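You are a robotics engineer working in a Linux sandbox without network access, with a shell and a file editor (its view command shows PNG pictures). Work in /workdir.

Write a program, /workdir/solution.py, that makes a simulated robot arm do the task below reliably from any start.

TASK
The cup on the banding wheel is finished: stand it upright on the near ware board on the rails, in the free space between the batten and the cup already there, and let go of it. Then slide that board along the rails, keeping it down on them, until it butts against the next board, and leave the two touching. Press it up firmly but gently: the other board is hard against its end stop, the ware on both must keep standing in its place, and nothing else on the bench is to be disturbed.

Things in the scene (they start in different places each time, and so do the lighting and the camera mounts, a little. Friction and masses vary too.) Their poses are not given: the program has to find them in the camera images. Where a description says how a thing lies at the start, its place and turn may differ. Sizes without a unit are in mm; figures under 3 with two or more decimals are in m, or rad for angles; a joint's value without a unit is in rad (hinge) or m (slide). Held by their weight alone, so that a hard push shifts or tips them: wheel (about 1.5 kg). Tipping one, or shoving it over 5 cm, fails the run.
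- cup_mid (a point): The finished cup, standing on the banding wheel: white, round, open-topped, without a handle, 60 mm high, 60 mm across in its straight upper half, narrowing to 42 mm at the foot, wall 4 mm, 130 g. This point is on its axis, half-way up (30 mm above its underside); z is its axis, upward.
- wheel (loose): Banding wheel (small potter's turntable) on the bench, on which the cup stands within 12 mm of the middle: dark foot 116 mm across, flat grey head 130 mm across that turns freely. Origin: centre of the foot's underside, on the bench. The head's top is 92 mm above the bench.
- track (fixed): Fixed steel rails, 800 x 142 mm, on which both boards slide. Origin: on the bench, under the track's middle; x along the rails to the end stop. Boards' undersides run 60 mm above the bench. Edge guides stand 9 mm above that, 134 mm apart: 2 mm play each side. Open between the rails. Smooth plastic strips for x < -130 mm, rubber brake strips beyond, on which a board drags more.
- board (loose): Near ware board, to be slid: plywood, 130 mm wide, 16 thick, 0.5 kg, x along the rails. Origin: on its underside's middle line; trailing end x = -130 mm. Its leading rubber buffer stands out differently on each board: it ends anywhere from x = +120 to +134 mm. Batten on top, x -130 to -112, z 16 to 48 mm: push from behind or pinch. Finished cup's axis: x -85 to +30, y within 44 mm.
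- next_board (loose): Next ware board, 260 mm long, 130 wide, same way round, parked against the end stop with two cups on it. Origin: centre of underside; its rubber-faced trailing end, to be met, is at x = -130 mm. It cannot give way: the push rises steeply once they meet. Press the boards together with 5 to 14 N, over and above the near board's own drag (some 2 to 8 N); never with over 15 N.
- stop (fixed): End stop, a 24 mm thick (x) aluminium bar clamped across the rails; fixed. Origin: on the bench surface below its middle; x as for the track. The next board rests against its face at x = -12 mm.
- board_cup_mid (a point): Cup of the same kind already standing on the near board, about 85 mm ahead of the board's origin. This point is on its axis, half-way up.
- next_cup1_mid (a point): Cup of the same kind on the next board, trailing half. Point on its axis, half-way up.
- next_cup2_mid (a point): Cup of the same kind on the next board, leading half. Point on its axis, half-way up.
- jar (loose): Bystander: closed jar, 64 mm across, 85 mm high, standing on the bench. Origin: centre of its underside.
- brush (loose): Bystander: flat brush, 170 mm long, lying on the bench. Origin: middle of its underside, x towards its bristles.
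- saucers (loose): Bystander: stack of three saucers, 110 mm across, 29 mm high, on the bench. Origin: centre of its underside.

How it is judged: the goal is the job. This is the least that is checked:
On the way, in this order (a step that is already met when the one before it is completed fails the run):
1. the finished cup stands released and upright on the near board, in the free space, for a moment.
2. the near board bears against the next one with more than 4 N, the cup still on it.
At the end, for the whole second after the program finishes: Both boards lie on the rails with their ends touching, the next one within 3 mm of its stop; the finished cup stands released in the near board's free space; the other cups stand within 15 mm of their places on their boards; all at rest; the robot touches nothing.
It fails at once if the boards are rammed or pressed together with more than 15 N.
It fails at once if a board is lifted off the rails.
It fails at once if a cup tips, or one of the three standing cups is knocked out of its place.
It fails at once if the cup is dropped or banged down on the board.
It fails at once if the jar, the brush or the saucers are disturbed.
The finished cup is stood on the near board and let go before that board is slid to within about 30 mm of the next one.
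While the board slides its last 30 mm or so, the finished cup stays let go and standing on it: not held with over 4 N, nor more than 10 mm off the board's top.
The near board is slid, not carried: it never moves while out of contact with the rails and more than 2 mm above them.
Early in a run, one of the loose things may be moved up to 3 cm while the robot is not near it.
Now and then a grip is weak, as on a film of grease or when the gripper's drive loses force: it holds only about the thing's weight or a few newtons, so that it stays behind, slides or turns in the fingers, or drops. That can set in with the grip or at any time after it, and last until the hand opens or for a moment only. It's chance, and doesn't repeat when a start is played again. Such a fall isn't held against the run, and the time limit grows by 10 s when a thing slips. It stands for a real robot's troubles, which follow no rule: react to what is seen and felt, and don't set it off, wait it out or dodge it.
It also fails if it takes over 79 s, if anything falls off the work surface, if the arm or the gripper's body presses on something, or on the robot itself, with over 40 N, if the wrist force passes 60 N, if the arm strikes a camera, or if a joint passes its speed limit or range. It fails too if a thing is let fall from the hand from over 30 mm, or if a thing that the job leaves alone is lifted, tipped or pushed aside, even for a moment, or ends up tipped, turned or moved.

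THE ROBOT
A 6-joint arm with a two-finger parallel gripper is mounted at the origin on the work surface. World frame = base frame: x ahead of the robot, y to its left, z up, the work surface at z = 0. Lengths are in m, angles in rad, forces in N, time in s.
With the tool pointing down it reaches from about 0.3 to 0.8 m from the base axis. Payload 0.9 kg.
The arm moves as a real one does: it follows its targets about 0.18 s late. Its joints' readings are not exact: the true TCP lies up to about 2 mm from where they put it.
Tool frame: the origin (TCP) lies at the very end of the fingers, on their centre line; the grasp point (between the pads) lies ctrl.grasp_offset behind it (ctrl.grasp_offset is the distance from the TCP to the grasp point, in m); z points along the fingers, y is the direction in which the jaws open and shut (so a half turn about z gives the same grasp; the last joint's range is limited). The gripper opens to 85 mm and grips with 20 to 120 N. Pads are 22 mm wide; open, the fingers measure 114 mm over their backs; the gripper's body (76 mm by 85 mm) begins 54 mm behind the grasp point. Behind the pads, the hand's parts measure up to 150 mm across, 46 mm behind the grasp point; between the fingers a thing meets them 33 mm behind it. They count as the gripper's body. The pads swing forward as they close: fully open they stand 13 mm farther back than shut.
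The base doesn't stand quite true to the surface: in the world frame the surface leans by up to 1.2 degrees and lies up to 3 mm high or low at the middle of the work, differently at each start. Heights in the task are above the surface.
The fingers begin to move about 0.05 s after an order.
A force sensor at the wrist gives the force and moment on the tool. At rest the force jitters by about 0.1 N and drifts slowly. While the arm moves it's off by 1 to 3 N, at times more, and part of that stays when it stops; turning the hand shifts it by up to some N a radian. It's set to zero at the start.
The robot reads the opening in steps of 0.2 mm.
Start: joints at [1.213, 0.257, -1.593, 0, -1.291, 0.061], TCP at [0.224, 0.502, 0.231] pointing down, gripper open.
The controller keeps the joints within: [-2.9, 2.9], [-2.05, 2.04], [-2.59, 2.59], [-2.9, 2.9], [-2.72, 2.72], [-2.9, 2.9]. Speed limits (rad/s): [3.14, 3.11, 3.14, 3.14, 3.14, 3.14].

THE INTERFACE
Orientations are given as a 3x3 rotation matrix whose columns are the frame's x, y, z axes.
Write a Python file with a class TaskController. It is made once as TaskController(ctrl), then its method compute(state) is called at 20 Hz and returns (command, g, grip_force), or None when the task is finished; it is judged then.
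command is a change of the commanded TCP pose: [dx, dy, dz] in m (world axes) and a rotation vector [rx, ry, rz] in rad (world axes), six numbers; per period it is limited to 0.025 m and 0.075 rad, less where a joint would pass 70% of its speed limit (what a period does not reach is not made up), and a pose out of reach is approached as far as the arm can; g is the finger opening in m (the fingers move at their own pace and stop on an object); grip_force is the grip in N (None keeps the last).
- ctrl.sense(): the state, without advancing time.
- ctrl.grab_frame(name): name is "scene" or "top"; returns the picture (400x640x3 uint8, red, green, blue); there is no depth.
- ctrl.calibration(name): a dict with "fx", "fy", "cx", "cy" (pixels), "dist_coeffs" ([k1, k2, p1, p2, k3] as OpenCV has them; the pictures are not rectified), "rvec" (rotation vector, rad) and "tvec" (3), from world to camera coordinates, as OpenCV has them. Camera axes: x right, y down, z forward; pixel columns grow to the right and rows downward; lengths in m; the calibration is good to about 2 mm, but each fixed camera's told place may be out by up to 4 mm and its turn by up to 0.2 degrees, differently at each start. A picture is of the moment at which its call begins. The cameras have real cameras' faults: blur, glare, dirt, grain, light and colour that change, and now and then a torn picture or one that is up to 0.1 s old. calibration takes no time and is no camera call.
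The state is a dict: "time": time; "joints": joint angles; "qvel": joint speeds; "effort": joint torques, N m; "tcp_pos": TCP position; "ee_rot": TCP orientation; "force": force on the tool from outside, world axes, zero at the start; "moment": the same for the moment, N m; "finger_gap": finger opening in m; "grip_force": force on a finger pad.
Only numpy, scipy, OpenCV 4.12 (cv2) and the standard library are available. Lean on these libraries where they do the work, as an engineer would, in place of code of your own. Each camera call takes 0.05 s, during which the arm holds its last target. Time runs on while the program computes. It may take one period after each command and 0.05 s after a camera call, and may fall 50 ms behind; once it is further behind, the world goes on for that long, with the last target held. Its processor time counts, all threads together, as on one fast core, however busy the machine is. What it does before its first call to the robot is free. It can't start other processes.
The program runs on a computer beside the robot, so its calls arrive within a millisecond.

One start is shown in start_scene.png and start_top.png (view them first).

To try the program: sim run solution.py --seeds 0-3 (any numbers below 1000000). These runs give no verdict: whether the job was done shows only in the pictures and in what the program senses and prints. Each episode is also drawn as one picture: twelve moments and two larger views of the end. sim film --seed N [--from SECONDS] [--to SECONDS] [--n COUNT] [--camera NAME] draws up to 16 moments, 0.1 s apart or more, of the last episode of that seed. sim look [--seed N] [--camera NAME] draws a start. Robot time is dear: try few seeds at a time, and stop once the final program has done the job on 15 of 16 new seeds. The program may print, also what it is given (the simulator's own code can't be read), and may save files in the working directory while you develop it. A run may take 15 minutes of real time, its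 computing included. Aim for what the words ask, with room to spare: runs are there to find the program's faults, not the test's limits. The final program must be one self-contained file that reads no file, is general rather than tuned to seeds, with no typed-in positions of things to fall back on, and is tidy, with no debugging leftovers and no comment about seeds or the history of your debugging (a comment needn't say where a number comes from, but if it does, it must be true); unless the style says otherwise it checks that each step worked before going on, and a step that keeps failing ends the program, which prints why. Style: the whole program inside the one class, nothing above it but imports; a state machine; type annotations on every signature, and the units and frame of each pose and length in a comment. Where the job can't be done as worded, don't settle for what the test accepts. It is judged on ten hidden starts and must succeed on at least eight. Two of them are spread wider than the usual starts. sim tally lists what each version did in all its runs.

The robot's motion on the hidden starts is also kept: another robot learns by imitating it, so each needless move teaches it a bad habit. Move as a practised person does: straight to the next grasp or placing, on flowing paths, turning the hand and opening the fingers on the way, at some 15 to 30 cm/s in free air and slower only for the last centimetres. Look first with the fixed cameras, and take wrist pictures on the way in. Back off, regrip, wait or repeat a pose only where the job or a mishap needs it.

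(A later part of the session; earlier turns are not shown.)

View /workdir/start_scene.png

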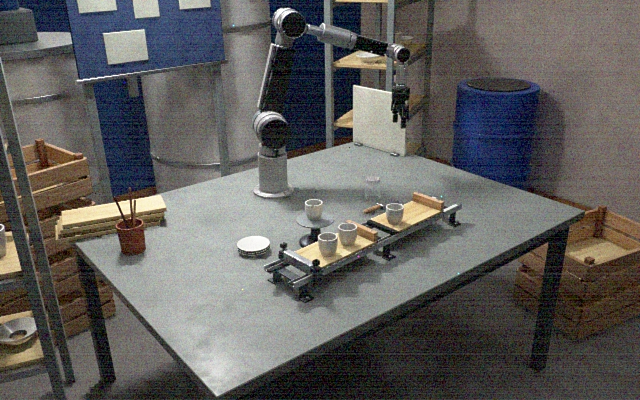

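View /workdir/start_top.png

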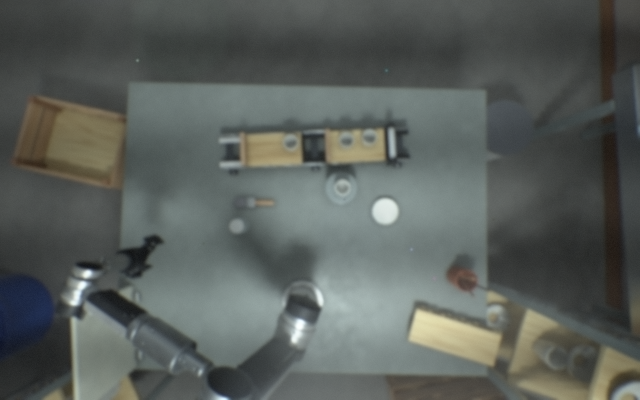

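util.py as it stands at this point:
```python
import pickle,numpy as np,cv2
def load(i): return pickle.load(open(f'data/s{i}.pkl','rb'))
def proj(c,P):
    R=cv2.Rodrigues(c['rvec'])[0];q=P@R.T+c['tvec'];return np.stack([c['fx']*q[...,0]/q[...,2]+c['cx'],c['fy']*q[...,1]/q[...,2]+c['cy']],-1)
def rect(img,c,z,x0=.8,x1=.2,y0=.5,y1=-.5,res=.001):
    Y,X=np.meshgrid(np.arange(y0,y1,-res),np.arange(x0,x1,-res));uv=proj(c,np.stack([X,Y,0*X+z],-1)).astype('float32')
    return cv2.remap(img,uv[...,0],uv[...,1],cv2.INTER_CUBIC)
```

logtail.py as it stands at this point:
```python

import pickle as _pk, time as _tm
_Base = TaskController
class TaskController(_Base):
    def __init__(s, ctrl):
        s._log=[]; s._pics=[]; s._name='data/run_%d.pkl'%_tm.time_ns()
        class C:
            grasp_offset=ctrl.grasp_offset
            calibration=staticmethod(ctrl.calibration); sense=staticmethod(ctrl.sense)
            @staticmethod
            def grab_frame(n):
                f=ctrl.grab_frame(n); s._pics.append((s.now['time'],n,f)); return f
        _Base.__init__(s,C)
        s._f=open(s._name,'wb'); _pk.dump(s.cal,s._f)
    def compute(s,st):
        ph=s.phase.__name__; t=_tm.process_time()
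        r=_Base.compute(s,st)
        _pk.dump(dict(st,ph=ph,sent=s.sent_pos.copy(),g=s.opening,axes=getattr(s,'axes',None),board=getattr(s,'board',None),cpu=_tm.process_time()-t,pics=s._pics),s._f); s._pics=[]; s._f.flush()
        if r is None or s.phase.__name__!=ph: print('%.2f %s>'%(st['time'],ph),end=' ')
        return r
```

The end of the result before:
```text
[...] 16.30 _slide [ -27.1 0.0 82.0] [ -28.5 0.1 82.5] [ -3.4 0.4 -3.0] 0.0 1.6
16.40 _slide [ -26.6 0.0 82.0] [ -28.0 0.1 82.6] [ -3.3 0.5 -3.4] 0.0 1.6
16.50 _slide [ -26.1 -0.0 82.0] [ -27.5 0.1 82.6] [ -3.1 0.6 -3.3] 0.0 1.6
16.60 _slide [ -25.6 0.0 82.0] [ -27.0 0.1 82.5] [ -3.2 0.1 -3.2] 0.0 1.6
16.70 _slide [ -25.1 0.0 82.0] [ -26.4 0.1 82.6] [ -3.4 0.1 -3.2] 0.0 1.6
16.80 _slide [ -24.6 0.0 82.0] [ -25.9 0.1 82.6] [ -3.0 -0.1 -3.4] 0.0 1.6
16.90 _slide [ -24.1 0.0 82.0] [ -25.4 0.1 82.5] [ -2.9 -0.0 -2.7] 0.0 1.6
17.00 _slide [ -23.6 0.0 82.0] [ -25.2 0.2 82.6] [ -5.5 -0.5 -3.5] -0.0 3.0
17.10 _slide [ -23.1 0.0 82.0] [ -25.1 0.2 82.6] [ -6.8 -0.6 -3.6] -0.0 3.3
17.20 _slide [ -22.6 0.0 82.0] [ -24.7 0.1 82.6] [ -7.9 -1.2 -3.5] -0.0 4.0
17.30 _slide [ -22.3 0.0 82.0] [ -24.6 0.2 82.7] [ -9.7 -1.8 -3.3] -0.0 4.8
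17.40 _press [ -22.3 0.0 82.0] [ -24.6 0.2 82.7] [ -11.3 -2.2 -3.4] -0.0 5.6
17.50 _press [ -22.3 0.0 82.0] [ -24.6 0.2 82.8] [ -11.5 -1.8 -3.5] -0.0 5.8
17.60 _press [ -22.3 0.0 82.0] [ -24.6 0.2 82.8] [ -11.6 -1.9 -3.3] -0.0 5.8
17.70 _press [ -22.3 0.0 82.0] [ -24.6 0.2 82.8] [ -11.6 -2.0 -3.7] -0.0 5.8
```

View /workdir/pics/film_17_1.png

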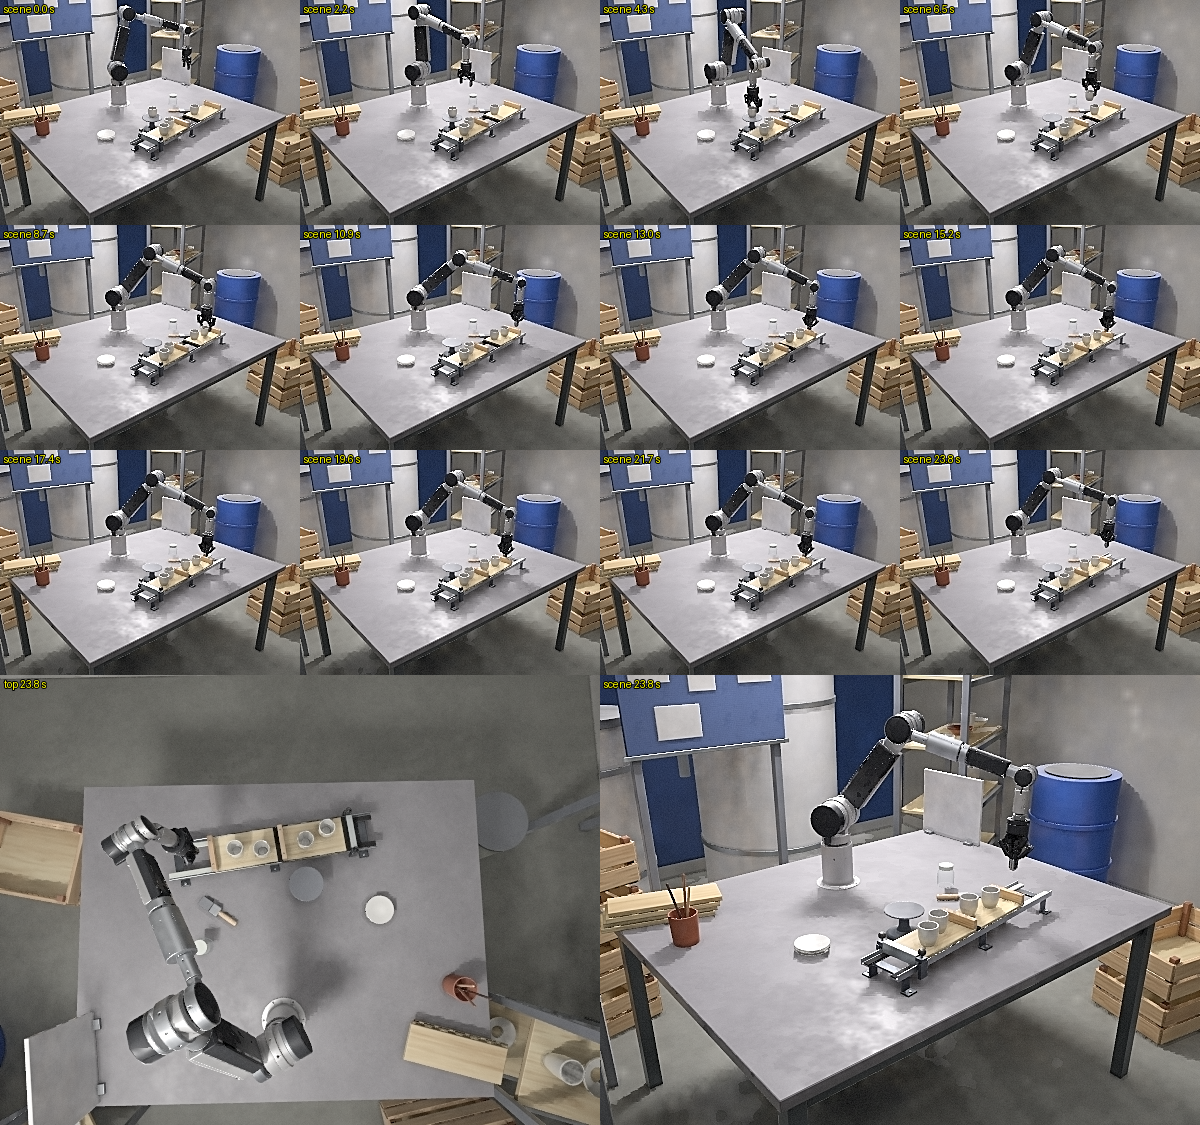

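```bash
cd /workdir; cat > solution.py <<'E'
from collections import deque
from typing import Any, Optional, Sequence

import cv2
import numpy as np
from scipy import ndimage
from scipy.interpolate import BSpline
from scipy.spatial.transform import Rotation, Slerp


class TaskController:
    """Stands the finished cup on the near ware board, then butts that board against the next.

    States: survey, reach, grip, carry, release, go_behind, slide, press, leave; after a
    mishap with the cup, search leads back to reach, or on to go_behind.

    Lengths are in m, angles in rad, forces in N, times in s. Poses are in the world frame
    unless marked "board frame": origin on the bench under the near board's origin (before
    the slide), x along the rails to the stop, z up.
    """

    PERIOD = 0.05  # s
    UP = np.array([0.0, 0.0, 1.0])  # world frame

    # Heights above the bench, m.
    BOARD_TOP = 0.076
    BATTEN_TOP = 0.108
    WHEEL_TOP = 0.092
    PUSH_HEIGHT = 0.080  # of the fingertips: low, so that the push does not tip the board
    CARRY_HEIGHT = 0.137  # of the cup's foot

    # Sizes, m.
    CUP_HEIGHT = 0.060
    CUP_RADIUS = 0.030
    RING_HEIGHT = 0.050  # above a cup's foot, of the bright ring that it shows from above
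    GRASP_HEIGHT = 0.041  # of the grasp point above the cup's foot
    BOARD_WIDTH = 0.130
    TAIL = -0.130  # x of the trailing end, board frame
    BATTEN_FRONT = -0.112  # x, board frame
    BUTTED = (0.250, 0.264)  # least and most distance between the tails of touching boards
    OPEN = 0.085  # finger opening

    # Motion.
    CRUISE = 0.24  # m/s
    ACCEL = 0.7  # m/s^2
    SLIDE_SPEED = 0.08  # m/s
    CREEP = 0.010  # m/s, where the boards may meet
    PUSH_LEAN = 0.10  # rad, fingertips ahead of the hand
    STIFFNESS = 3.5  # N of push per mm of command, once the boards touch

    GRIP = 25.0  # N
    RING_SCORE = 0.5  # least correlation that counts as an upright cup
    TRIES = 4

    def __init__(self, ctrl: Any) -> None:
        self.ctrl = ctrl
        self.cameras = {name: ctrl.calibration(name) for name in ("top", "scene")}
        self.now = ctrl.sense()
        self.home = np.array(self.now["tcp_pos"])  # m, world
        # TCP pose (m, world) commanded so far, and the one wanted after this period.
        self.sent_pos, self.sent_rot = self.home.copy(), Rotation.from_matrix(self.now["ee_rot"])
        self.aim_pos, self.aim_rot = self.home.copy(), self.sent_rot
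        self.opening = self.OPEN  # m
        self.path: Optional[np.ndarray] = None  # TCP positions, m, world
        self.forces: deque = deque(maxlen=24)  # latest wrist forces, N, world
        self.failures: dict[str, int] = {}
        self.states = {
            "survey": self._survey, "reach": self._reach, "grip": self._grip,
            "carry": self._carry, "search": self._search, "release": self._release,
            "go_behind": self._go_behind, "slide": self._slide, "press": self._press,
            "leave": self._leave,
        }
        self._enter("survey")

    def compute(self, state: dict) -> Optional[tuple[np.ndarray, float, float]]:
        """Runs one period of the present state and steps the TCP towards its aim."""
        self.now = state
        self.forces.append(np.array(state["force"]))
        self.states[self.state]()
        if self.state == "done":
            return None
        if self.path is not None:
            self._follow()
        move = self._limit(self.aim_pos - self.sent_pos, 0.0249)  # m, world
        turn = self._limit((self.aim_rot * self.sent_rot.inv()).as_rotvec(), 0.074)  # rad, world
        self.sent_pos = self.sent_pos + move
        self.sent_rot = Rotation.from_rotvec(turn) * self.sent_rot
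        return np.r_[move, turn], self.opening, self.GRIP

    # ------------------------------------------------------------------ states

    def _survey(self) -> None:
        """Finds the boards and the four cups."""
        top = self._picture("top", 3)
        if not (self._find_boards(top) and self._find_cups(top)):
            self._may_retry("survey", "the boards and their cups cannot be made out")
            return
        self.scene_tail = self._tail_in_scene(self._picture("scene"))
        self._start_reach()

    def _start_reach(self) -> None:
        """Sets off for the cup, in one curve that ends straight down over it."""
        grasp = self._tcp_for(self.cup)  # m, world
        yaw = self._clear_yaw(grasp)
        if yaw is None:
            self._stop("there is no room for the hand around the cup")
            return
        above = np.r_[grasp[:2], max(grasp[2] + 0.10, 0.19)]  # m, world
        self.opening = self.OPEN
        self._go([above + self._limit(self.aim_pos - above, 0.13), above, grasp + 0.04 * self.UP,
                  grasp], self._hand(yaw), caps=[(0.0, 0.06), (0.03, 0.12), (0.08, self.CRUISE)])
        self.looks = [0.12, 0.24]  # m from the cup, at which to check that it has not moved
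        self._enter("reach")

    def _reach(self) -> None:
        """Moves around the cup, following it if it is moved meanwhile."""
        away = np.linalg.norm(self.now["tcp_pos"][:2] - self.cup[:2])  # m
        if self.looks and away < self.looks[-1]:
            self.looks = [distance for distance in self.looks if distance < away]
            self._track_cup()
        if self._force_rise(self.UP) > 7.0:
            self._start_search("the fingers keep striking something on the way down")
        elif self._arrived(0.006):
            self.opening = 0.0
            self._enter("grip")

    def _grip(self) -> None:
        """Closes on the cup and checks the hold; a poor one is let go and taken again."""
        gap = self.now["finger_gap"]  # m
        if self.opening > 0.0:
            if gap > self.OPEN - 0.008 or self._age() > 1.5:
                self.opening = 0.0
                self._enter("grip")
        elif self._age() > 0.3 and self._cup_in_hand() and self.now["grip_force"] > 0.6 * self.GRIP:
            self._start_carry()
        elif self._age() > 0.7:
            if not self._cup_in_hand():
                self._start_search("the fingers keep missing the cup")
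            elif self._may_retry("cup", "the grip stays too weak"):
                self.opening = self.OPEN
                self._enter("grip")

    def _start_carry(self) -> None:
        """Lifts straight up, swings round the standing ware and comes down on the free space."""
        self._track_board()
        free = (self.BATTEN_FRONT + self.ware[0][0] - self.CUP_RADIUS) / 2  # x, m, board frame
        self.spot = self._world([free, 0.0, self.BOARD_TOP])  # the cup's foot, m, world
        down = self._tcp_for(self.spot)  # m, world
        level = self._tcp_for(self.CARRY_HEIGHT * self.UP)[2]  # m, world z
        lifted = np.r_[self.aim_pos[:2], level + 0.010]  # m, world
        over = np.r_[down[:2], level]  # m, world
        beyond = 0.016  # m past the expected touch-down, for the bench's lean
        points = [lifted - 0.020 * self.UP, *self._route(lifted, over), down + 0.030 * self.UP,
                  down - beyond * self.UP]
        self._go(points, self._hand(0.0),
                 caps=[(beyond + 0.004, 0.015), (beyond + 0.030, 0.06), (beyond + 0.09, self.CRUISE)])
        self._enter("carry")

    def _carry(self) -> None:
        """Carries the cup until the board is felt under it."""
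        tcp = self.now["tcp_pos"]  # m, world
        landing = np.linalg.norm(tcp[:2] - self.spot[:2]) < 0.01 and self._age() > 1.0
        if not self._cup_in_hand():
            self._start_search("the cup keeps slipping out of the fingers")
        elif (landing and self._force_rise(self.UP) > 3.5) or self._arrived(0.001):
            self.path = None
            self.aim_pos[2] = tcp[2]
            self.opening = self.OPEN
            self._enter("release")

    def _release(self) -> None:
        """Opens the fingers, and meanwhile checks where the board lies."""
        if self.now["finger_gap"] > self.OPEN - 0.012:
            self._track_board()
            self._start_go_behind()
        elif self._age() > 2.0:
            self._stop("the fingers do not open")

    def _start_go_behind(self) -> None:
        """Arcs over the batten and down behind it, ending on the line of the push."""
        over = max(self.aim_pos[2], self.BATTEN_TOP) + 0.030  # m, world z
        behind = self.TAIL - 0.032  # x, m, board frame
        self._go([np.r_[self.aim_pos[:2], over], self._world([behind, 0.0, over + 0.010]),
                  self._world([behind, 0.0, self.PUSH_HEIGHT]),
                  self._world([behind + 0.012, 0.0, self.PUSH_HEIGHT])],
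                 self._hand(0.0, self.PUSH_LEAN), caps=[(0.0, 0.04), (0.06, 0.18)], halt=False)
        self._enter("go_behind")

    def _go_behind(self) -> None:
        """Shuts the fingers once they are clear of the cup, and starts the push."""
        if np.linalg.norm(self.now["tcp_pos"][:2] - self.spot[:2]) > 0.045:
            self.opening = 0.0
        if self._force_rise(self.UP) > 8.0:
            self._start_search("the fingers keep striking something behind the board")
        elif self.clock >= self.times[-1]:
            self.path = None
            self.speed = 0.04  # m/s
            self.touch: Optional[float] = None  # TCP x on meeting the batten, m, board frame
            self.free_force = np.median(self.forces, axis=0)  # N, world
            self._enter("slide")

    def _slide(self) -> None:
        """Pushes the board along, slowing to a creep before the buffer can meet the next one."""
        tcp_x = self._local(self.now["tcp_pos"])[0]  # m, board frame
        if self.touch is None:
            if tcp_x > self.TAIL - 0.024 and (self.now["grip_force"] > 0.3 or self._push() > 3.5):
                self.touch = tcp_x - 0.002
            elif tcp_x > self.TAIL + 0.012:
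                self.touch = self.TAIL - 0.011
            if self.touch is not None and not self._cup_stands(self.spot, 0.03):
                self._start_search("the cup does not stand on the board")
                return
            self.aim_pos = self.aim_pos + self.speed * self.PERIOD * self.axes[:, 0]
            self.since = self.now["time"]
            return
        room = self.touch + self.pitch - self.BUTTED[1] - 0.006 - self._local(self.aim_pos)[0]  # m
        self.speed = min(self.speed + 0.01, self.SLIDE_SPEED, self.CREEP + 5.0 * max(room, 0.0))
        rise = self._force_rise(-self.axes[:, 0])  # N
        if self._age() > 0.8 and rise > (2.5 if room < 0.003 else 6.0):
            self.drag = self._push() - rise  # N
            self.steps = deque([self.speed * self.PERIOD] * 3, maxlen=3)  # m, not yet carried out
            self.firm = 0  # periods for which the press has been firm
            self._enter("press")
        elif self._tails_apart() < self.BUTTED[0] - 0.02:
            self._start_leave("the next board was not felt where it should be")
        else:
            self._advance(self.speed * self.PERIOD)

    def _press(self) -> None:
        """Brings the force between the boards to a firm but gentle value."""
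        # With a high drag the aim is lower, in case the rails' friction relaxes at rest.
        wanted = np.clip(13.5 - self.drag, 7.0, 8.5)  # N
        pressed = self._push() - self.drag  # N
        self.firm = self.firm + 1 if pressed > wanted - 0.8 else 0
        if self.firm >= 5:
            jammed = self._tails_apart() > self.BUTTED[1] + 0.010
            self._start_leave("the board jams short of the next one" if jammed else None)
        elif self._age() > 5.0 or self._tails_apart() < self.BUTTED[0] - 0.02:
            self._start_leave("the boards cannot be pressed together")
        else:
            short = 0.001 * (wanted - pressed) / self.STIFFNESS - sum(self.steps)  # m
            self.steps.append(np.clip(0.4 * short, -0.002, self.CREEP * self.PERIOD))
            self._advance(self.steps[-1])

    def _start_leave(self, trouble: Optional[str]) -> None:
        """Eases off the batten before rising, so as not to lift the board by friction."""
        self.trouble = trouble
        self.travel = self.pitch - self._tails_apart()  # m, along the rails
        back = self.aim_pos - 0.025 * self.axes[:, 0]  # m, world
        self._go([(self.aim_pos + back) / 2, back, back + 0.055 * self.UP], self.aim_rot,
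                 caps=[(0.045, 0.15), (0.072, 0.03)])
        self._enter("leave")

    def _leave(self) -> None:
        """Checks that the ware has gone along with the board; pushes again after trouble."""
        if not self._arrived(0.004):
            return
        shift = self.travel * self.axes[:, 0]  # m, world
        self.origin, self.spot = self.origin + shift, self.spot + shift
        self.ware[1:, 0] -= self.travel
        self.pitch -= self.travel
        if self.trouble:
            if self._may_retry("push", self.trouble):
                self._start_go_behind()
        elif all(self._cup_stands(foot, 0.015) for foot in (self.spot, self._world(self.ware[0]))):
            print("Done: the cup stands on the near board and the boards are butted.")
            self._enter("done")
        else:
            self._stop("the boards are butted, but the ware is not seen in its place")

    def _start_search(self, reason: str) -> None:
        """Opens the hand and draws it up and out of the top camera's way."""
        if not self._may_retry("cup", reason):
            return
        self.opening = self.OPEN
        self.aim_pos = np.array(self.now["tcp_pos"])
        risen = np.r_[self.aim_pos[:2], self.home[2]]  # m, world
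        self._go([risen - 0.03 * self.UP, risen, risen + self._limit(self.home - risen, 0.20)],
                 self._hand(0.0))
        self._enter("search")

    def _search(self) -> None:
        """Looks for the cup anew and goes on from wherever it stands."""
        if not self._arrived(0.01):
            return
        self._track_board()
        foot = self._find_loose_cup(self._picture("top", 3))  # m, world
        if foot is None:
            if np.linalg.norm(self.aim_pos - self.home) > 0.01:
                self._go([self.home], self.aim_rot)
            else:
                self._may_retry("search", "the cup is not standing anywhere it can be taken from")
            return
        x, y, z = self._local(foot)  # m, board frame
        if z == self.BOARD_TOP and -0.078 < x < 0.022 and abs(y) < 0.036:
            self.spot = foot
            self._start_go_behind()
        else:
            self.cup = foot
            self._start_reach()

    # ------------------------------------------------------- state bookkeeping

    def _enter(self, state: str) -> None:
        self.state, self.since = state, self.now["time"]

    def _age(self) -> float:
        """Time in the present state, s."""
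        return self.now["time"] - self.since

    def _stop(self, reason: str) -> None:
        print(f"Stopped in state '{self.state}': {reason}.")
        self._enter("done")

    def _may_retry(self, step: str, reason: str) -> bool:
        """Counts a failure of a step, and ends the program when there have been too many."""
        self.failures[step] = self.failures.get(step, 0) + 1
        if self.failures[step] >= self.TRIES:
            self._stop(reason)
        return self.state != "done"

    # ------------------------------------------------------------------- touch

    def _cup_in_hand(self) -> bool:
        return abs(self.now["finger_gap"] - 2 * self.CUP_RADIUS) < 0.009

    def _force_rise(self, direction: np.ndarray) -> float:
        """The wrist force along a world direction, less its level over the last second, N."""
        along = np.array(self.forces) @ direction
        return along[-1] - np.median(along[:-3] if len(along) > 3 else along)

    def _push(self) -> float:
        """The force with which the fingers push along the rails, N."""
        return (self.free_force - self.forces[-1]) @ self.axes[:, 0]

    def _tails_apart(self) -> float:
        """Distance between the two boards' trailing ends during the push, m."""
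        return self.pitch - (self._local(self.now["tcp_pos"])[0] - self.touch)

    def _advance(self, step: float) -> None:
        """Aims `step` m further along the rails, rising or sinking so as to bear down lightly."""
        bearing = (self.forces[-1] - self.free_force)[2]  # N
        rise = np.clip(0.012 * (bearing - 0.7), -0.03, 0.03) * max(step, 0.0)  # m
        self.aim_pos = self.aim_pos + step * self.axes[:, 0] + rise * self.UP

    # ---------------------------------------------------------------- geometry

    def _world(self, point: Sequence[float]) -> np.ndarray:
        """Board frame to world frame, m."""
        return self.origin + np.asarray(point) @ self.axes.T

    def _local(self, point: np.ndarray) -> np.ndarray:
        """World frame to board frame, m."""
        return (point - self.origin) @ self.axes

    @staticmethod
    def _limit(vector: np.ndarray, length: float) -> np.ndarray:
        """The vector, shortened to `length` if it is longer."""
        return vector * min(1.0, length / max(np.linalg.norm(vector), 1e-9))

    def _tcp_for(self, foot: np.ndarray) -> np.ndarray:
        """The TCP position that holds a cup with its foot at `foot` (both m, world)."""
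        return foot + (self.GRASP_HEIGHT - self.ctrl.grasp_offset) * self.UP

    def _hand(self, yaw: float, lean: float = 0.0) -> Rotation:
        """Tool orientation (world): pointing down, jaws `yaw` rad from square across the rails."""
        hand = Rotation.from_matrix(self.axes) * Rotation.from_euler("ZYX", [yaw, -lean, np.pi])
        both = [hand, hand * Rotation.from_rotvec(np.pi * self.UP)]
        # Of the two equal grasps, the one with tool y away from the base spares the last joint.
        outward = self._world([0.0, 0.0, 0.0]) if lean else self.cup
        return max(both, key=lambda rot: rot.as_matrix()[:, 1] @ outward)

    def _obstacles(self) -> np.ndarray:
        """What the hand and cup must miss, as upright cylinders: x, y, radius, top (m, world)."""
        across = np.linspace(-0.056, 0.056, 7)
        rows = [(x, y, self.CUP_RADIUS, z + self.CUP_HEIGHT) for x, y, z in self.ware]
        rows += [(x + self.TAIL + 0.009, y, 0.012, self.BATTEN_TOP)
                 for x in (0.0, self.pitch) for y in across]
        rows += [(self.pitch + 0.142, 1.5 * y, 0.015, 0.13) for y in across]  # stop and its knobs
        rows += [(x, 0.0, 0.073, self.BOARD_TOP) for x in np.arange(-0.25, self.pitch + 0.25, 0.02)]
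        rows = np.array(rows)
        rows[:, :2] = self._world(rows[:, :3])[:, :2]
        return np.vstack([rows, [*self.wheel[:2], 0.075, self.WHEEL_TOP]])

    def _clear_yaw(self, tcp: np.ndarray) -> Optional[float]:
        """The least turn of the jaws (rad) that leaves the open hand room at `tcp` (m, world)."""
        # Fingers, knuckles, body: half sizes along tool x and y, and height above the TCP, m.
        parts = [(0.016, 0.057, 0.008), (0.022, 0.075, 0.050), (0.043, 0.043, 0.070)]
        things = self._obstacles()
        room = {}  # m
        for yaw in sorted(np.radians(np.arange(-75, 91, 15)), key=abs):
            offset = np.abs((things[:, :2] - tcp[:2]) @ self._hand(yaw).as_matrix()[:2, :2])
            room[yaw] = 0.02
            for half_x, half_y, height in parts:
                gaps = np.linalg.norm(np.maximum(offset - (half_x, half_y), 0), axis=1) - things[:, 2]
                room[yaw] = gaps[things[:, 3] > tcp[2] + height - 0.008].min(initial=room[yaw])
        best = max(room, key=room.get)
        return best if room[best] > 0.002 else None

    def _route(self, start: np.ndarray, end: np.ndarray) -> list[np.ndarray]:
        """Curve control points (m, world) that bow just enough to pass beside the tall things."""
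        things = self._obstacles()
        things = things[things[:, 3] > self.WHEEL_TOP]
        corner = self._world([self._local(end)[0], self._local(start)[1] * 1.3, end[2]])
        routes = []
        for bow in np.linspace(0.0, 1.0, 6):
            points = [start, (1 - bow) * (start + end) / 2 + bow * corner, end]
            gaps = np.linalg.norm(self._curve(points)[::10, None, :2] - things[:, :2], axis=2)
            routes.append((min((gaps - things[:, 2]).min() - self.CUP_RADIUS, 0.025), points))
        return max(routes, key=lambda route: route[0])[1]

    # ------------------------------------------------------------------ motion

    @staticmethod
    def _curve(points: Sequence[np.ndarray]) -> np.ndarray:
        """Samples of the smooth curve with these control points (m, world)."""
        degree = min(2, len(points) - 1)
        knots = np.pad(np.linspace(0, 1, len(points) - degree + 1), degree, mode="edge")
        return BSpline(knots, np.array(points), degree)(np.linspace(0, 1, 400))

    def _go(self, points: Sequence[np.ndarray], rot: Rotation,
            caps: Sequence[tuple[float, float]] = (), halt: bool = True) -> None:
        """Starts along a curve by `points` (m, world), turning to `rot` (world) on the way.

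        `caps` are speed limits, as (distance still to go in m, speed in m/s).
        """
        self.path = self._curve([self.aim_pos, *points])
        lengths = np.linalg.norm(np.diff(self.path, axis=0), axis=1) + 1e-9  # m
        gone = np.cumsum(lengths) - lengths / 2  # m
        left = lengths.sum() - gone  # m
        speed = np.sqrt(2 * self.ACCEL * (np.minimum(gone, left) if halt else gone))  # m/s
        speed = np.minimum(speed, np.interp(left, *zip(*caps)) if caps else self.CRUISE)
        self.times = np.r_[0.0, np.cumsum(lengths / speed)]  # s
        # The turn is made between the first and the last few centimetres, at 1.2 rad/s or less.
        margin = min(0.035, lengths.sum() / 4)  # m
        self.turning = np.interp([margin, lengths.sum() - 1.5 * margin], gone, self.times[1:])  # s
        needed = 1.5 * (rot * self.aim_rot.inv()).magnitude() / 1.2  # s
        stretch = max(1.0, needed / np.ptp(self.turning))
        self.times, self.turning = self.times * stretch, self.turning * stretch
        self.slerp = Slerp([0, 1], Rotation.concatenate([self.aim_rot, rot]))
        self.shift, self.shift_wanted = np.zeros(3), np.zeros(3)  # of the whole curve, m, world
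        self.clock, self.tick = 0.0, None  # s along the curve; time of its last step

    def _follow(self) -> None:
        """Moves the aim along the curve, making up the period that a picture takes."""
        time = self.ctrl.sense()["time"]
        step = self.PERIOD if self.tick is None else min(time - self.tick, 2 * self.PERIOD)  # s
        self.clock, self.tick = self.clock + step, time
        self.shift += self._limit(self.shift_wanted - self.shift, 0.006)
        self.aim_pos = self.shift + [np.interp(self.clock, self.times, c) for c in self.path.T]
        share = np.interp(self.clock, self.turning, [0.0, 1.0])
        self.aim_rot = self.slerp(share**2 * (3 - 2 * share))

    def _arrived(self, tolerance: float) -> bool:
        """Whether the curve has ended and the TCP has come within `tolerance` m, or settled."""
        late = self.clock - self.times[-1]  # s
        error = np.linalg.norm(self.now["tcp_pos"] - self.aim_pos)  # m
        return late > 0.6 or (late >= 0.0 and error < tolerance)

    # ------------------------------------------------------------------ vision

    def _picture(self, camera: str, count: int = 1) -> np.ndarray:
        """The per-pixel median of `count` frames, which sheds grain and a torn frame."""
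        frames = np.array([self.ctrl.grab_frame(camera) for _ in range(count)])
        return np.float32(np.sort(frames, axis=0)[count // 2])

    def _plan_view(self, image: np.ndarray, camera: str, centre: np.ndarray, axes: np.ndarray,
                   half: Sequence[float], cell: float) -> np.ndarray:
        """Resamples a picture on the level plane through `centre` (m, world).

        Columns run along axes[:, 0] and rows along axes[:, 1] (world), out to `half` m either
        way, in cells of `cell` m.
        """
        cal = self.cameras[camera]
        lens = np.array([[cal["fx"], 0, cal["cx"]], [0, cal["fy"], cal["cy"]], [0, 0, 1]])
        rot = Rotation.from_rotvec(np.ravel(cal["rvec"])).as_matrix()
        count = np.round(np.asarray(half) / cell).astype(int)
        edges = axes[:, :2] * cell
        rays = np.column_stack([rot @ edges, rot @ (centre - edges @ count) + np.ravel(cal["tvec"])])
        maps = cv2.initUndistortRectifyMap(lens, np.asarray(cal["dist_coeffs"], float),
                                           np.linalg.inv(rays), np.eye(3), tuple(2 * count + 1),
                                           cv2.CV_32FC1)
        return cv2.remap(image, *maps, cv2.INTER_LINEAR, borderMode=cv2.BORDER_REPLICATE)

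    def _rings(self, top: np.ndarray, foot: np.ndarray, half: Sequence[float], cell: float,
               count: int = 1) -> list[tuple[np.ndarray, float]]:
        """The best `count` upright cups, seen from above as bright rings, around `foot`.

        Looks `half` m either way, at the level of `foot` (m, world). Returns each cup's foot
        (m, world) with its correlation.
        """
        size = round(0.037 / cell)
        radius = np.hypot(*np.mgrid[-size:size + 1, -size:size + 1]) * cell  # m
        disc = radius < 0.037
        ring = np.exp(-((radius - 0.026) / 0.008) ** 2)
        ring = np.float32((ring - ring[disc].mean()) * disc)
        grey = cv2.transform(top, np.array([[0.1, 0.3, 0.6]]))  # in blue, the wood is dark
        view = self._plan_view(grey, "top", foot + self.RING_HEIGHT * self.UP, np.eye(3),
                               np.add(half, size * cell), cell)
        view -= view.mean()
        mean, square = (cv2.matchTemplate(v, np.float32(disc / disc.sum()), cv2.TM_CCORR)
                        for v in (view, view**2))
        spread = np.sqrt(disc.sum() * (np.maximum(square - mean**2, 0) + 4.0))  # with a noise floor
        score = cv2.matchTemplate(view, ring / np.linalg.norm(ring), cv2.TM_CCORR) / spread
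        middle = (np.array(score.shape[::-1]) - 1) / 2
        found = []
        for _ in range(count):
            _, best, _, peak = cv2.minMaxLoc(score)
            found.append((foot + np.r_[(peak - middle) * cell, 0.0], best))
            cv2.circle(score, peak, round(0.045 / cell), 0, -1)
        return found

    def _woodiness(self, image: np.ndarray, camera: str) -> np.ndarray:
        """Red less blue, white-balanced on the grey bench: high on wood only."""
        bench = self._plan_view(image, camera, np.array([0.5, 0, 0]), np.eye(3), (0.25, 0.45), 0.02)
        red, _, blue = np.maximum(np.median(bench.reshape(-1, 3), axis=0), 1.0)
        return np.float32(image[..., 0] / red - image[..., 2] / blue)

    def _wood_edge(self, wood: np.ndarray, camera: str, centre: np.ndarray, axes: np.ndarray,
                   half: Sequence[float]) -> float:
        """How far from `centre` (m, world) along axes[:, 0] the wood begins, m."""
        view = self._plan_view(wood, camera, centre, axes, np.add(half, (0.008, 0)), 0.001)
        rise = ndimage.gaussian_filter1d(np.median(view, axis=0), 3.0, order=1)[8:-8]
        return (np.argmax(rise) - (len(rise) - 1) / 2) * 0.001

    def _find_boards(self, top: np.ndarray) -> bool:
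        """Sets the board frame (origin, axes) and the distance between the boards' tails."""
        wood = self._woodiness(top, "top")
        centre, half, cell = np.array([0.55, 0.0, self.BOARD_TOP]), (0.36, 0.64), 0.004  # m, world
        view = self._plan_view(wood, "top", centre, np.eye(3), half, cell)
        mask = np.uint8(view > 0.4 * np.percentile(view, 97.5))
        mask = cv2.morphologyEx(mask, cv2.MORPH_OPEN, np.ones((3, 3), np.uint8))
        patches = []  # misfit to a board's size (m), middle (m, world)
        for outline in cv2.findContours(mask, cv2.RETR_EXTERNAL, cv2.CHAIN_APPROX_SIMPLE)[0]:
            middle, size, _ = cv2.minAreaRect(outline)
            misfit = np.abs(np.sort(size) * cell - (self.BOARD_WIDTH, self.BUTTED[0])).sum()
            patches.append((misfit, centre + np.r_[np.multiply(middle, cell) - half, 0.0]))
        patches.sort(key=lambda patch: patch[0])
        if len(patches) < 2 or patches[1][0] > 0.08:
            return False
        # The next board is the one with more cups on it.
        middles = [middle for _, middle in patches[:2]]
        cups = [self._rings(top, middle, (0.11, 0.11), 0.003, 3) for middle in middles]
        line = self._limit(1e3 * (middles[1] - middles[0]), 1.0)
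        counts = [sum(score**4 for foot, score in found if abs(np.cross(line, foot - middle)[2]) < 0.06)
                  for middle, found in zip(middles, cups)]
        if counts[0] > counts[1]:
            middles, line = middles[::-1], -line
        # The rails' middle line lies halfway between the boards' long edges.
        side = np.cross(self.UP, line)
        stations = []  # m, world
        for point in (m + along * line for m in middles for along in np.linspace(-0.07, 0.07, 5)):
            right, left = (self._wood_edge(wood, "top", point - inward * self.BOARD_WIDTH / 2,
                                           np.column_stack([inward, line]), (0.02, 0.015))
                           for inward in (side, -side))
            stations.append(point + side * (right - left) / 2)
        fit = cv2.fitLine(np.float32(stations)[:, :2] * 1e3, cv2.DIST_HUBER, 0, 0.01, 0.001).ravel()
        line = np.r_[fit[:2] * np.sign(fit[:2] @ line[:2]), 0.0]
        self.axes = np.column_stack([line, np.cross(self.UP, line), self.UP])
        self.origin = np.r_[fit[2:] / 1e3, 0.0]  # m, world
        tails = []  # x, m, from the provisional origin
        for middle in middles:
            guess = self._local(middle)[0] + self.TAIL
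            tails.append(guess + self._wood_edge(wood, "top", self._world([guess, 0, self.BATTEN_TOP]),
                                                 self.axes, (0.03, 0.05)))
        self.origin = self._world([tails[0] - self.TAIL, 0.0, 0.0])
        self.pitch = tails[1] - tails[0]  # m
        return self.pitch > self.BUTTED[1]

    def _find_cups(self, top: np.ndarray) -> bool:
        """Sets the feet of the standing ware (m, board frame) and the finished cup (m, world)."""
        near = self._rings(top, self._world([0.085, 0, self.BOARD_TOP]), (0.045, 0.045), 0.002)
        far = self._rings(top, self._world([self.pitch, 0, self.BOARD_TOP]), (0.11, 0.11), 0.003, 4)
        far = [cup for cup in far if abs(self._local(cup[0])[1]) < 0.06][:2]
        self.ware = np.array([self._local(foot) for foot, _ in near + far])
        for foot, score in self._rings(top, np.array([0.5, 0, self.WHEEL_TOP]), (0.33, 0.55), 0.003, 6):
            if abs(self._local(foot)[1]) > 0.085 and score > self.RING_SCORE:
                self.cup = self._rings(top, foot, (0.008, 0.008), 0.001)[0][0]
                self.wheel = self.cup.copy()  # roughly the middle of the wheel's head, m, world
                return True
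        return False

    def _find_loose_cup(self, top: np.ndarray) -> Optional[np.ndarray]:
        """The foot (m, world) of the finished cup, if upright on the wheel, a board or the bench."""
        middle = (self.wheel + self.origin) / 2  # m, world
        for seen, score in self._rings(top, middle, (0.30, 0.40), 0.003, 5):
            if score < self.RING_SCORE + 0.05:
                break
            on_wheel, on_board, on_bench = (
                self._rings(top, np.r_[seen[:2], level], (0.03, 0.03), 0.001)[0][0]
                for level in (self.WHEEL_TOP, self.BOARD_TOP, 0.0))
            x, y, _ = self._local(on_board)  # m, board frame
            if np.linalg.norm(self.ware[:, :2] - (x, y), axis=1).min() < 0.04:
                continue
            if np.linalg.norm(on_wheel - self.wheel) < 0.06:
                return on_wheel
            if abs(y) < 0.06 and min(abs(x), abs(x - self.pitch)) < 0.12:
                return on_board
            if abs(y) > 0.085:
                return on_bench
        return None

    def _track_cup(self) -> None:
        """Bends the present curve to the cup, if two pictures agree that it has moved."""
        sightings = []  # m, world
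        for _ in range(2):
            foot, score = self._rings(self._picture("top"), self.cup, (0.04, 0.04), 0.001)[0]
            if score < self.RING_SCORE or np.linalg.norm(foot - self.cup) < 0.003:
                return
            sightings.append(foot)
        if np.linalg.norm(sightings[1] - sightings[0]) < 0.008:
            moved = sightings[1] - self.cup  # m, world
            if self.cup[2] == self.WHEEL_TOP:
                self.wheel = self.wheel + moved
            self.cup, self.shift_wanted = sightings[1], self.shift_wanted + moved

    def _tail_in_scene(self, scene: np.ndarray) -> float:
        """Where the scene camera sees the batten's back edge, in m from where it is thought to be.

        Only the half nearer to the camera is used, which the hand does not hide. The figure
        carries that camera's error, so only a change in it means anything.
        """
        cal = self.cameras["scene"]
        eye = -Rotation.from_rotvec(np.ravel(cal["rvec"])).inv().apply(np.ravel(cal["tvec"]))
        point = self._world([self.TAIL, 0.025 * np.sign(self._local(eye)[1]), self.BATTEN_TOP])
        return self._wood_edge(self._woodiness(scene, "scene"), "scene", point, self.axes, (0.06, 0.02))

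    def _track_board(self) -> None:
        """Moves the board frame along the rails, if two pictures agree that the board has moved."""
        shifts = []  # m
        for _ in range(2):
            shifts.append(self._tail_in_scene(self._picture("scene")) - self.scene_tail)
            if not 0.005 < abs(shifts[-1]) < 0.04:
                return
        if abs(shifts[1] - shifts[0]) < 0.004:
            self.origin = self._world([shifts[1], 0.0, 0.0])
            self.pitch -= shifts[1]
            self.ware[1:, 0] -= shifts[1]

    def _cup_stands(self, foot: np.ndarray, tolerance: float) -> bool:
        """Whether an upright cup is seen within about `tolerance` m of `foot` (m, world)."""
        return any(self._rings(self._picture("top"), foot, (tolerance, tolerance), 0.002)[0][1]
                   > self.RING_SCORE - 0.05 for _ in range(3))
E
cat > logtail.py <<'E'

import pickle as _pk, time as _tm
_Base = TaskController
class TaskController(_Base):
    def __init__(s, ctrl):
        s._log=[]; s._pics=[]; s._name='data/run_%d.pkl'%_tm.time_ns()
        class C:
            grasp_offset=ctrl.grasp_offset
            calibration=staticmethod(ctrl.calibration); sense=staticmethod(ctrl.sense)
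            @staticmethod
            def grab_frame(n):
                f=ctrl.grab_frame(n); s._pics.append((s.now['time'],n,f)); return f
        _Base.__init__(s,C)
        s._f=open(s._name,'wb'); _pk.dump(s.cameras,s._f)
    def _rings(s,top,foot,half,cell,count=1):
        r=_Base._rings(s,top,foot,half,cell,count)
        if s.state!='survey': print('[ring',((r[0][0]-foot)[:2]*1e3).round(),round(r[0][1],2),end='] ')
        return r
    def _tail_in_scene(s,x):
        r=_Base._tail_in_scene(s,x); print('[tail %.0f]'%(r*1e3),end=' '); return r
    def compute(s,st):
        ph=s.state; t=_tm.process_time()
        r=_Base.compute(s,st)
        _pk.dump(dict(st,ph=ph,sent=s.sent_pos.copy(),g=s.opening,axes=getattr(s,'axes',None),board=getattr(s,'origin',None),cpu=_tm.process_time()-t,pics=s._pics,v={k:getattr(s,k,None) for k in ('cup','spot','pitch','touch','drag','free_force','ware')}),s._f); s._pics=[]; s._f.flush()
        if s.state!=ph:
            print('%.2f>%s'%(st['time'],s.state),end=' ')
            if s.state=='release': print('(dz %.1f)'%((st['tcp_pos']-s._tcp_for(s.spot))[2]*1e3),end=' ')
            if s.state=='leave': print('(touch %.0f apart %.0f drag %.1f)'%(s.touch*1e3,s._tails_apart()*1e3,getattr(s,'drag',-1)),end=' ')
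        return r
E
cat > off.py <<'E'
from util import *
import solution,time
for i in range(16):
    d=load(i)
    class C:
        grasp_offset=.0187;k=0
        def calibration(s,n):return d['cal'][n]
        def sense(s):return d['state']
        def grab_frame(s,n): s.k+=1;return d[n][s.k%5]
    t=solution.TaskController(C());t0=time.process_time();t.compute(d['state']);c=round(time.process_time()-t0,3)
    print(i,t.state,c,t.origin.round(3),round(t.pitch,3),t._local(t.cup).round(3),t.ware[:,:2].round(3).tolist(),np.degrees(t._clear_yaw(t._tcp_for(t.cup))).round(),[round(t._tail_in_scene(np.float32(f))*1e3) for f in d['scene']])
E
python off.py
```

```text
0 reach 0.116 [0.699 0.162 0.   ] 0.349 [ 0.051 -0.149  0.092] [[0.091, -0.02], [0.416, -0.026], [0.298, -0.004]] 0.0 [-21, -9, -8, -8, -9]
1 reach 0.103 [0.634 0.249 0.   ] 0.371 [ 0.31  -0.17   0.092] [[0.064, -0.023], [0.338, -0.014], [0.424, 0.017]] 0.0 [23, 22, 24, 24, 24]
2 reach 0.103 [0.551 0.197 0.   ] 0.368 [ 0.314 -0.157  0.092] [[0.07, 0.017], [0.416, 0.002], [0.326, 0.006]] 0.0 [25, 25, 26, 26, 26]
3 reach 0.095 [0.658 0.12  0.   ] 0.368 [ 0.075 -0.121  0.092] [[0.083, 0.008], [0.341, -0.006], [0.444, -0.023]] 0.0 [-7, 14, 14, 14, 14]
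4 reach 0.082 [0.586 0.142 0.   ] 0.368 [ 0.09  -0.133  0.092] [[0.067, 0.014], [0.437, 0.01], [0.335, -0.003]] 0.0 [8, 8, 8, 8, 8]
5 reach 0.092 [0.609 0.207 0.   ] 0.367 [ 0.288 -0.192  0.092] [[0.079, 0.0], [0.325, -0.005], [0.418, 0.014]] 0.0 [14, 14, 14, 14, 14]
6 reach 0.091 [0.638 0.189 0.   ] 0.397 [ 0.291 -0.219  0.092] [[0.071, 0.005], [0.454, 0.006], [0.354, -0.016]] 0.0 [11, 9, 8, 12, 11]
7 reach 0.084 [0.608 0.13  0.   ] 0.383 [ 0.229 -0.221  0.092] [[0.085, -0.02], [0.342, 0.011], [0.432, -0.015]] 0.0 [45, 45, 45, 45, 45]
8 reach 0.087 [0.648 0.206 0.   ] 0.392 [ 0.131 -0.18   0.092] [[0.083, -0.016], [0.478, 0.006], [0.386, -0.005]] 0.0 [27, 27, 27, 27, 27]
9 reach 0.098 [0.62  0.153 0.   ] 0.382 [ 0.198 -0.183  0.092] [[0.089, 0.022], [0.454, -0.025], [0.364, 0.009]] 0.0 [-22, -22, -22, -21, -21]
10 reach 0.073 [0.605 0.183 0.   ] 0.361 [ 0.354 -0.175  0.092] [[0.081, -0.02], [0.337, -0.0], [0.433, -0.021]] 0.0 [2, 2, 2, 2, 2]
11 reach 0.087 [0.567 0.05  0.   ] 0.353 [ 0.075 -0.133  0.092] [[0.087, 0.004], [0.422, 0.015], [0.32, 0.018]] 0.0 [12, 12, 12, 12, 12]
12 reach 0.092 [0.622 0.152 0.   ] 0.386 [ 0.157 -0.187  0.092] [[0.087, 0.024], [0.473, 0.02], [0.347, 0.009]] 0.0 [19, 19, 19, 19, 19]
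13 reach 0.097 [0.638 0.262 0.   ] 0.386 [ 0.398 -0.138  0.092] [[0.063, 0.001], [0.467, 0.01], [0.341, -0.005]] 0.0 [27, 27, 27, 27, 27]
14 reach 0.084 [0.605 0.131 0.   ] 0.356 [ 0.213 -0.21   0.092] [[0.07, 0.006], [0.433, -0.013], [0.314, 0.005]] 0.0 [20, 8, 8, 2, 12]
15 reach 0.1 [0.671 0.193 0.   ] 0.363 [ 0.287 -0.169  0.092] [[0.087, 0.022], [0.438, 0.016], [0.327, -0.007]] 0.0 [-4, -5, -5, -5, -5]
```

```bash
cd /workdir; cat > p3.py <<'E'
from util import *
import solution
rows=[]
for i in (1,3,5,7,13):
    d=load(i)
    class C:
        grasp_offset=.0187;k=0
        def calibration(s,n):return d['cal'][n]
        def sense(s):return d['state']
        def grab_frame(s,n): s.k+=1;return d[n][s.k%5]
    t=solution.TaskController(C());t.compute(d['state'])
    r=[]
    for n in('top','scene'):
        im=np.float32(np.median(d[n],0))
        for x in (im,np.dstack([t._woodiness(im,n)]*3)):
            v=t._plan_view(x,n,t._world([-.13,0,.108]),t.axes,(.11,.08),.0005);v=(v-v.min())/np.ptp(v)*255
            v=v.astype('uint8')[...,::-1].copy();v[::4,220]=(0,0,255);v[::4,256]=(0,0,255);v[30,::4]=v[290,::4]=(255,0,0);r.append(v)
    rows.append(np.hstack(r))
cv2.imwrite('pics/r.png',np.vstack(rows))
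E
python p3.py
```

View /workdir/pics/r.png

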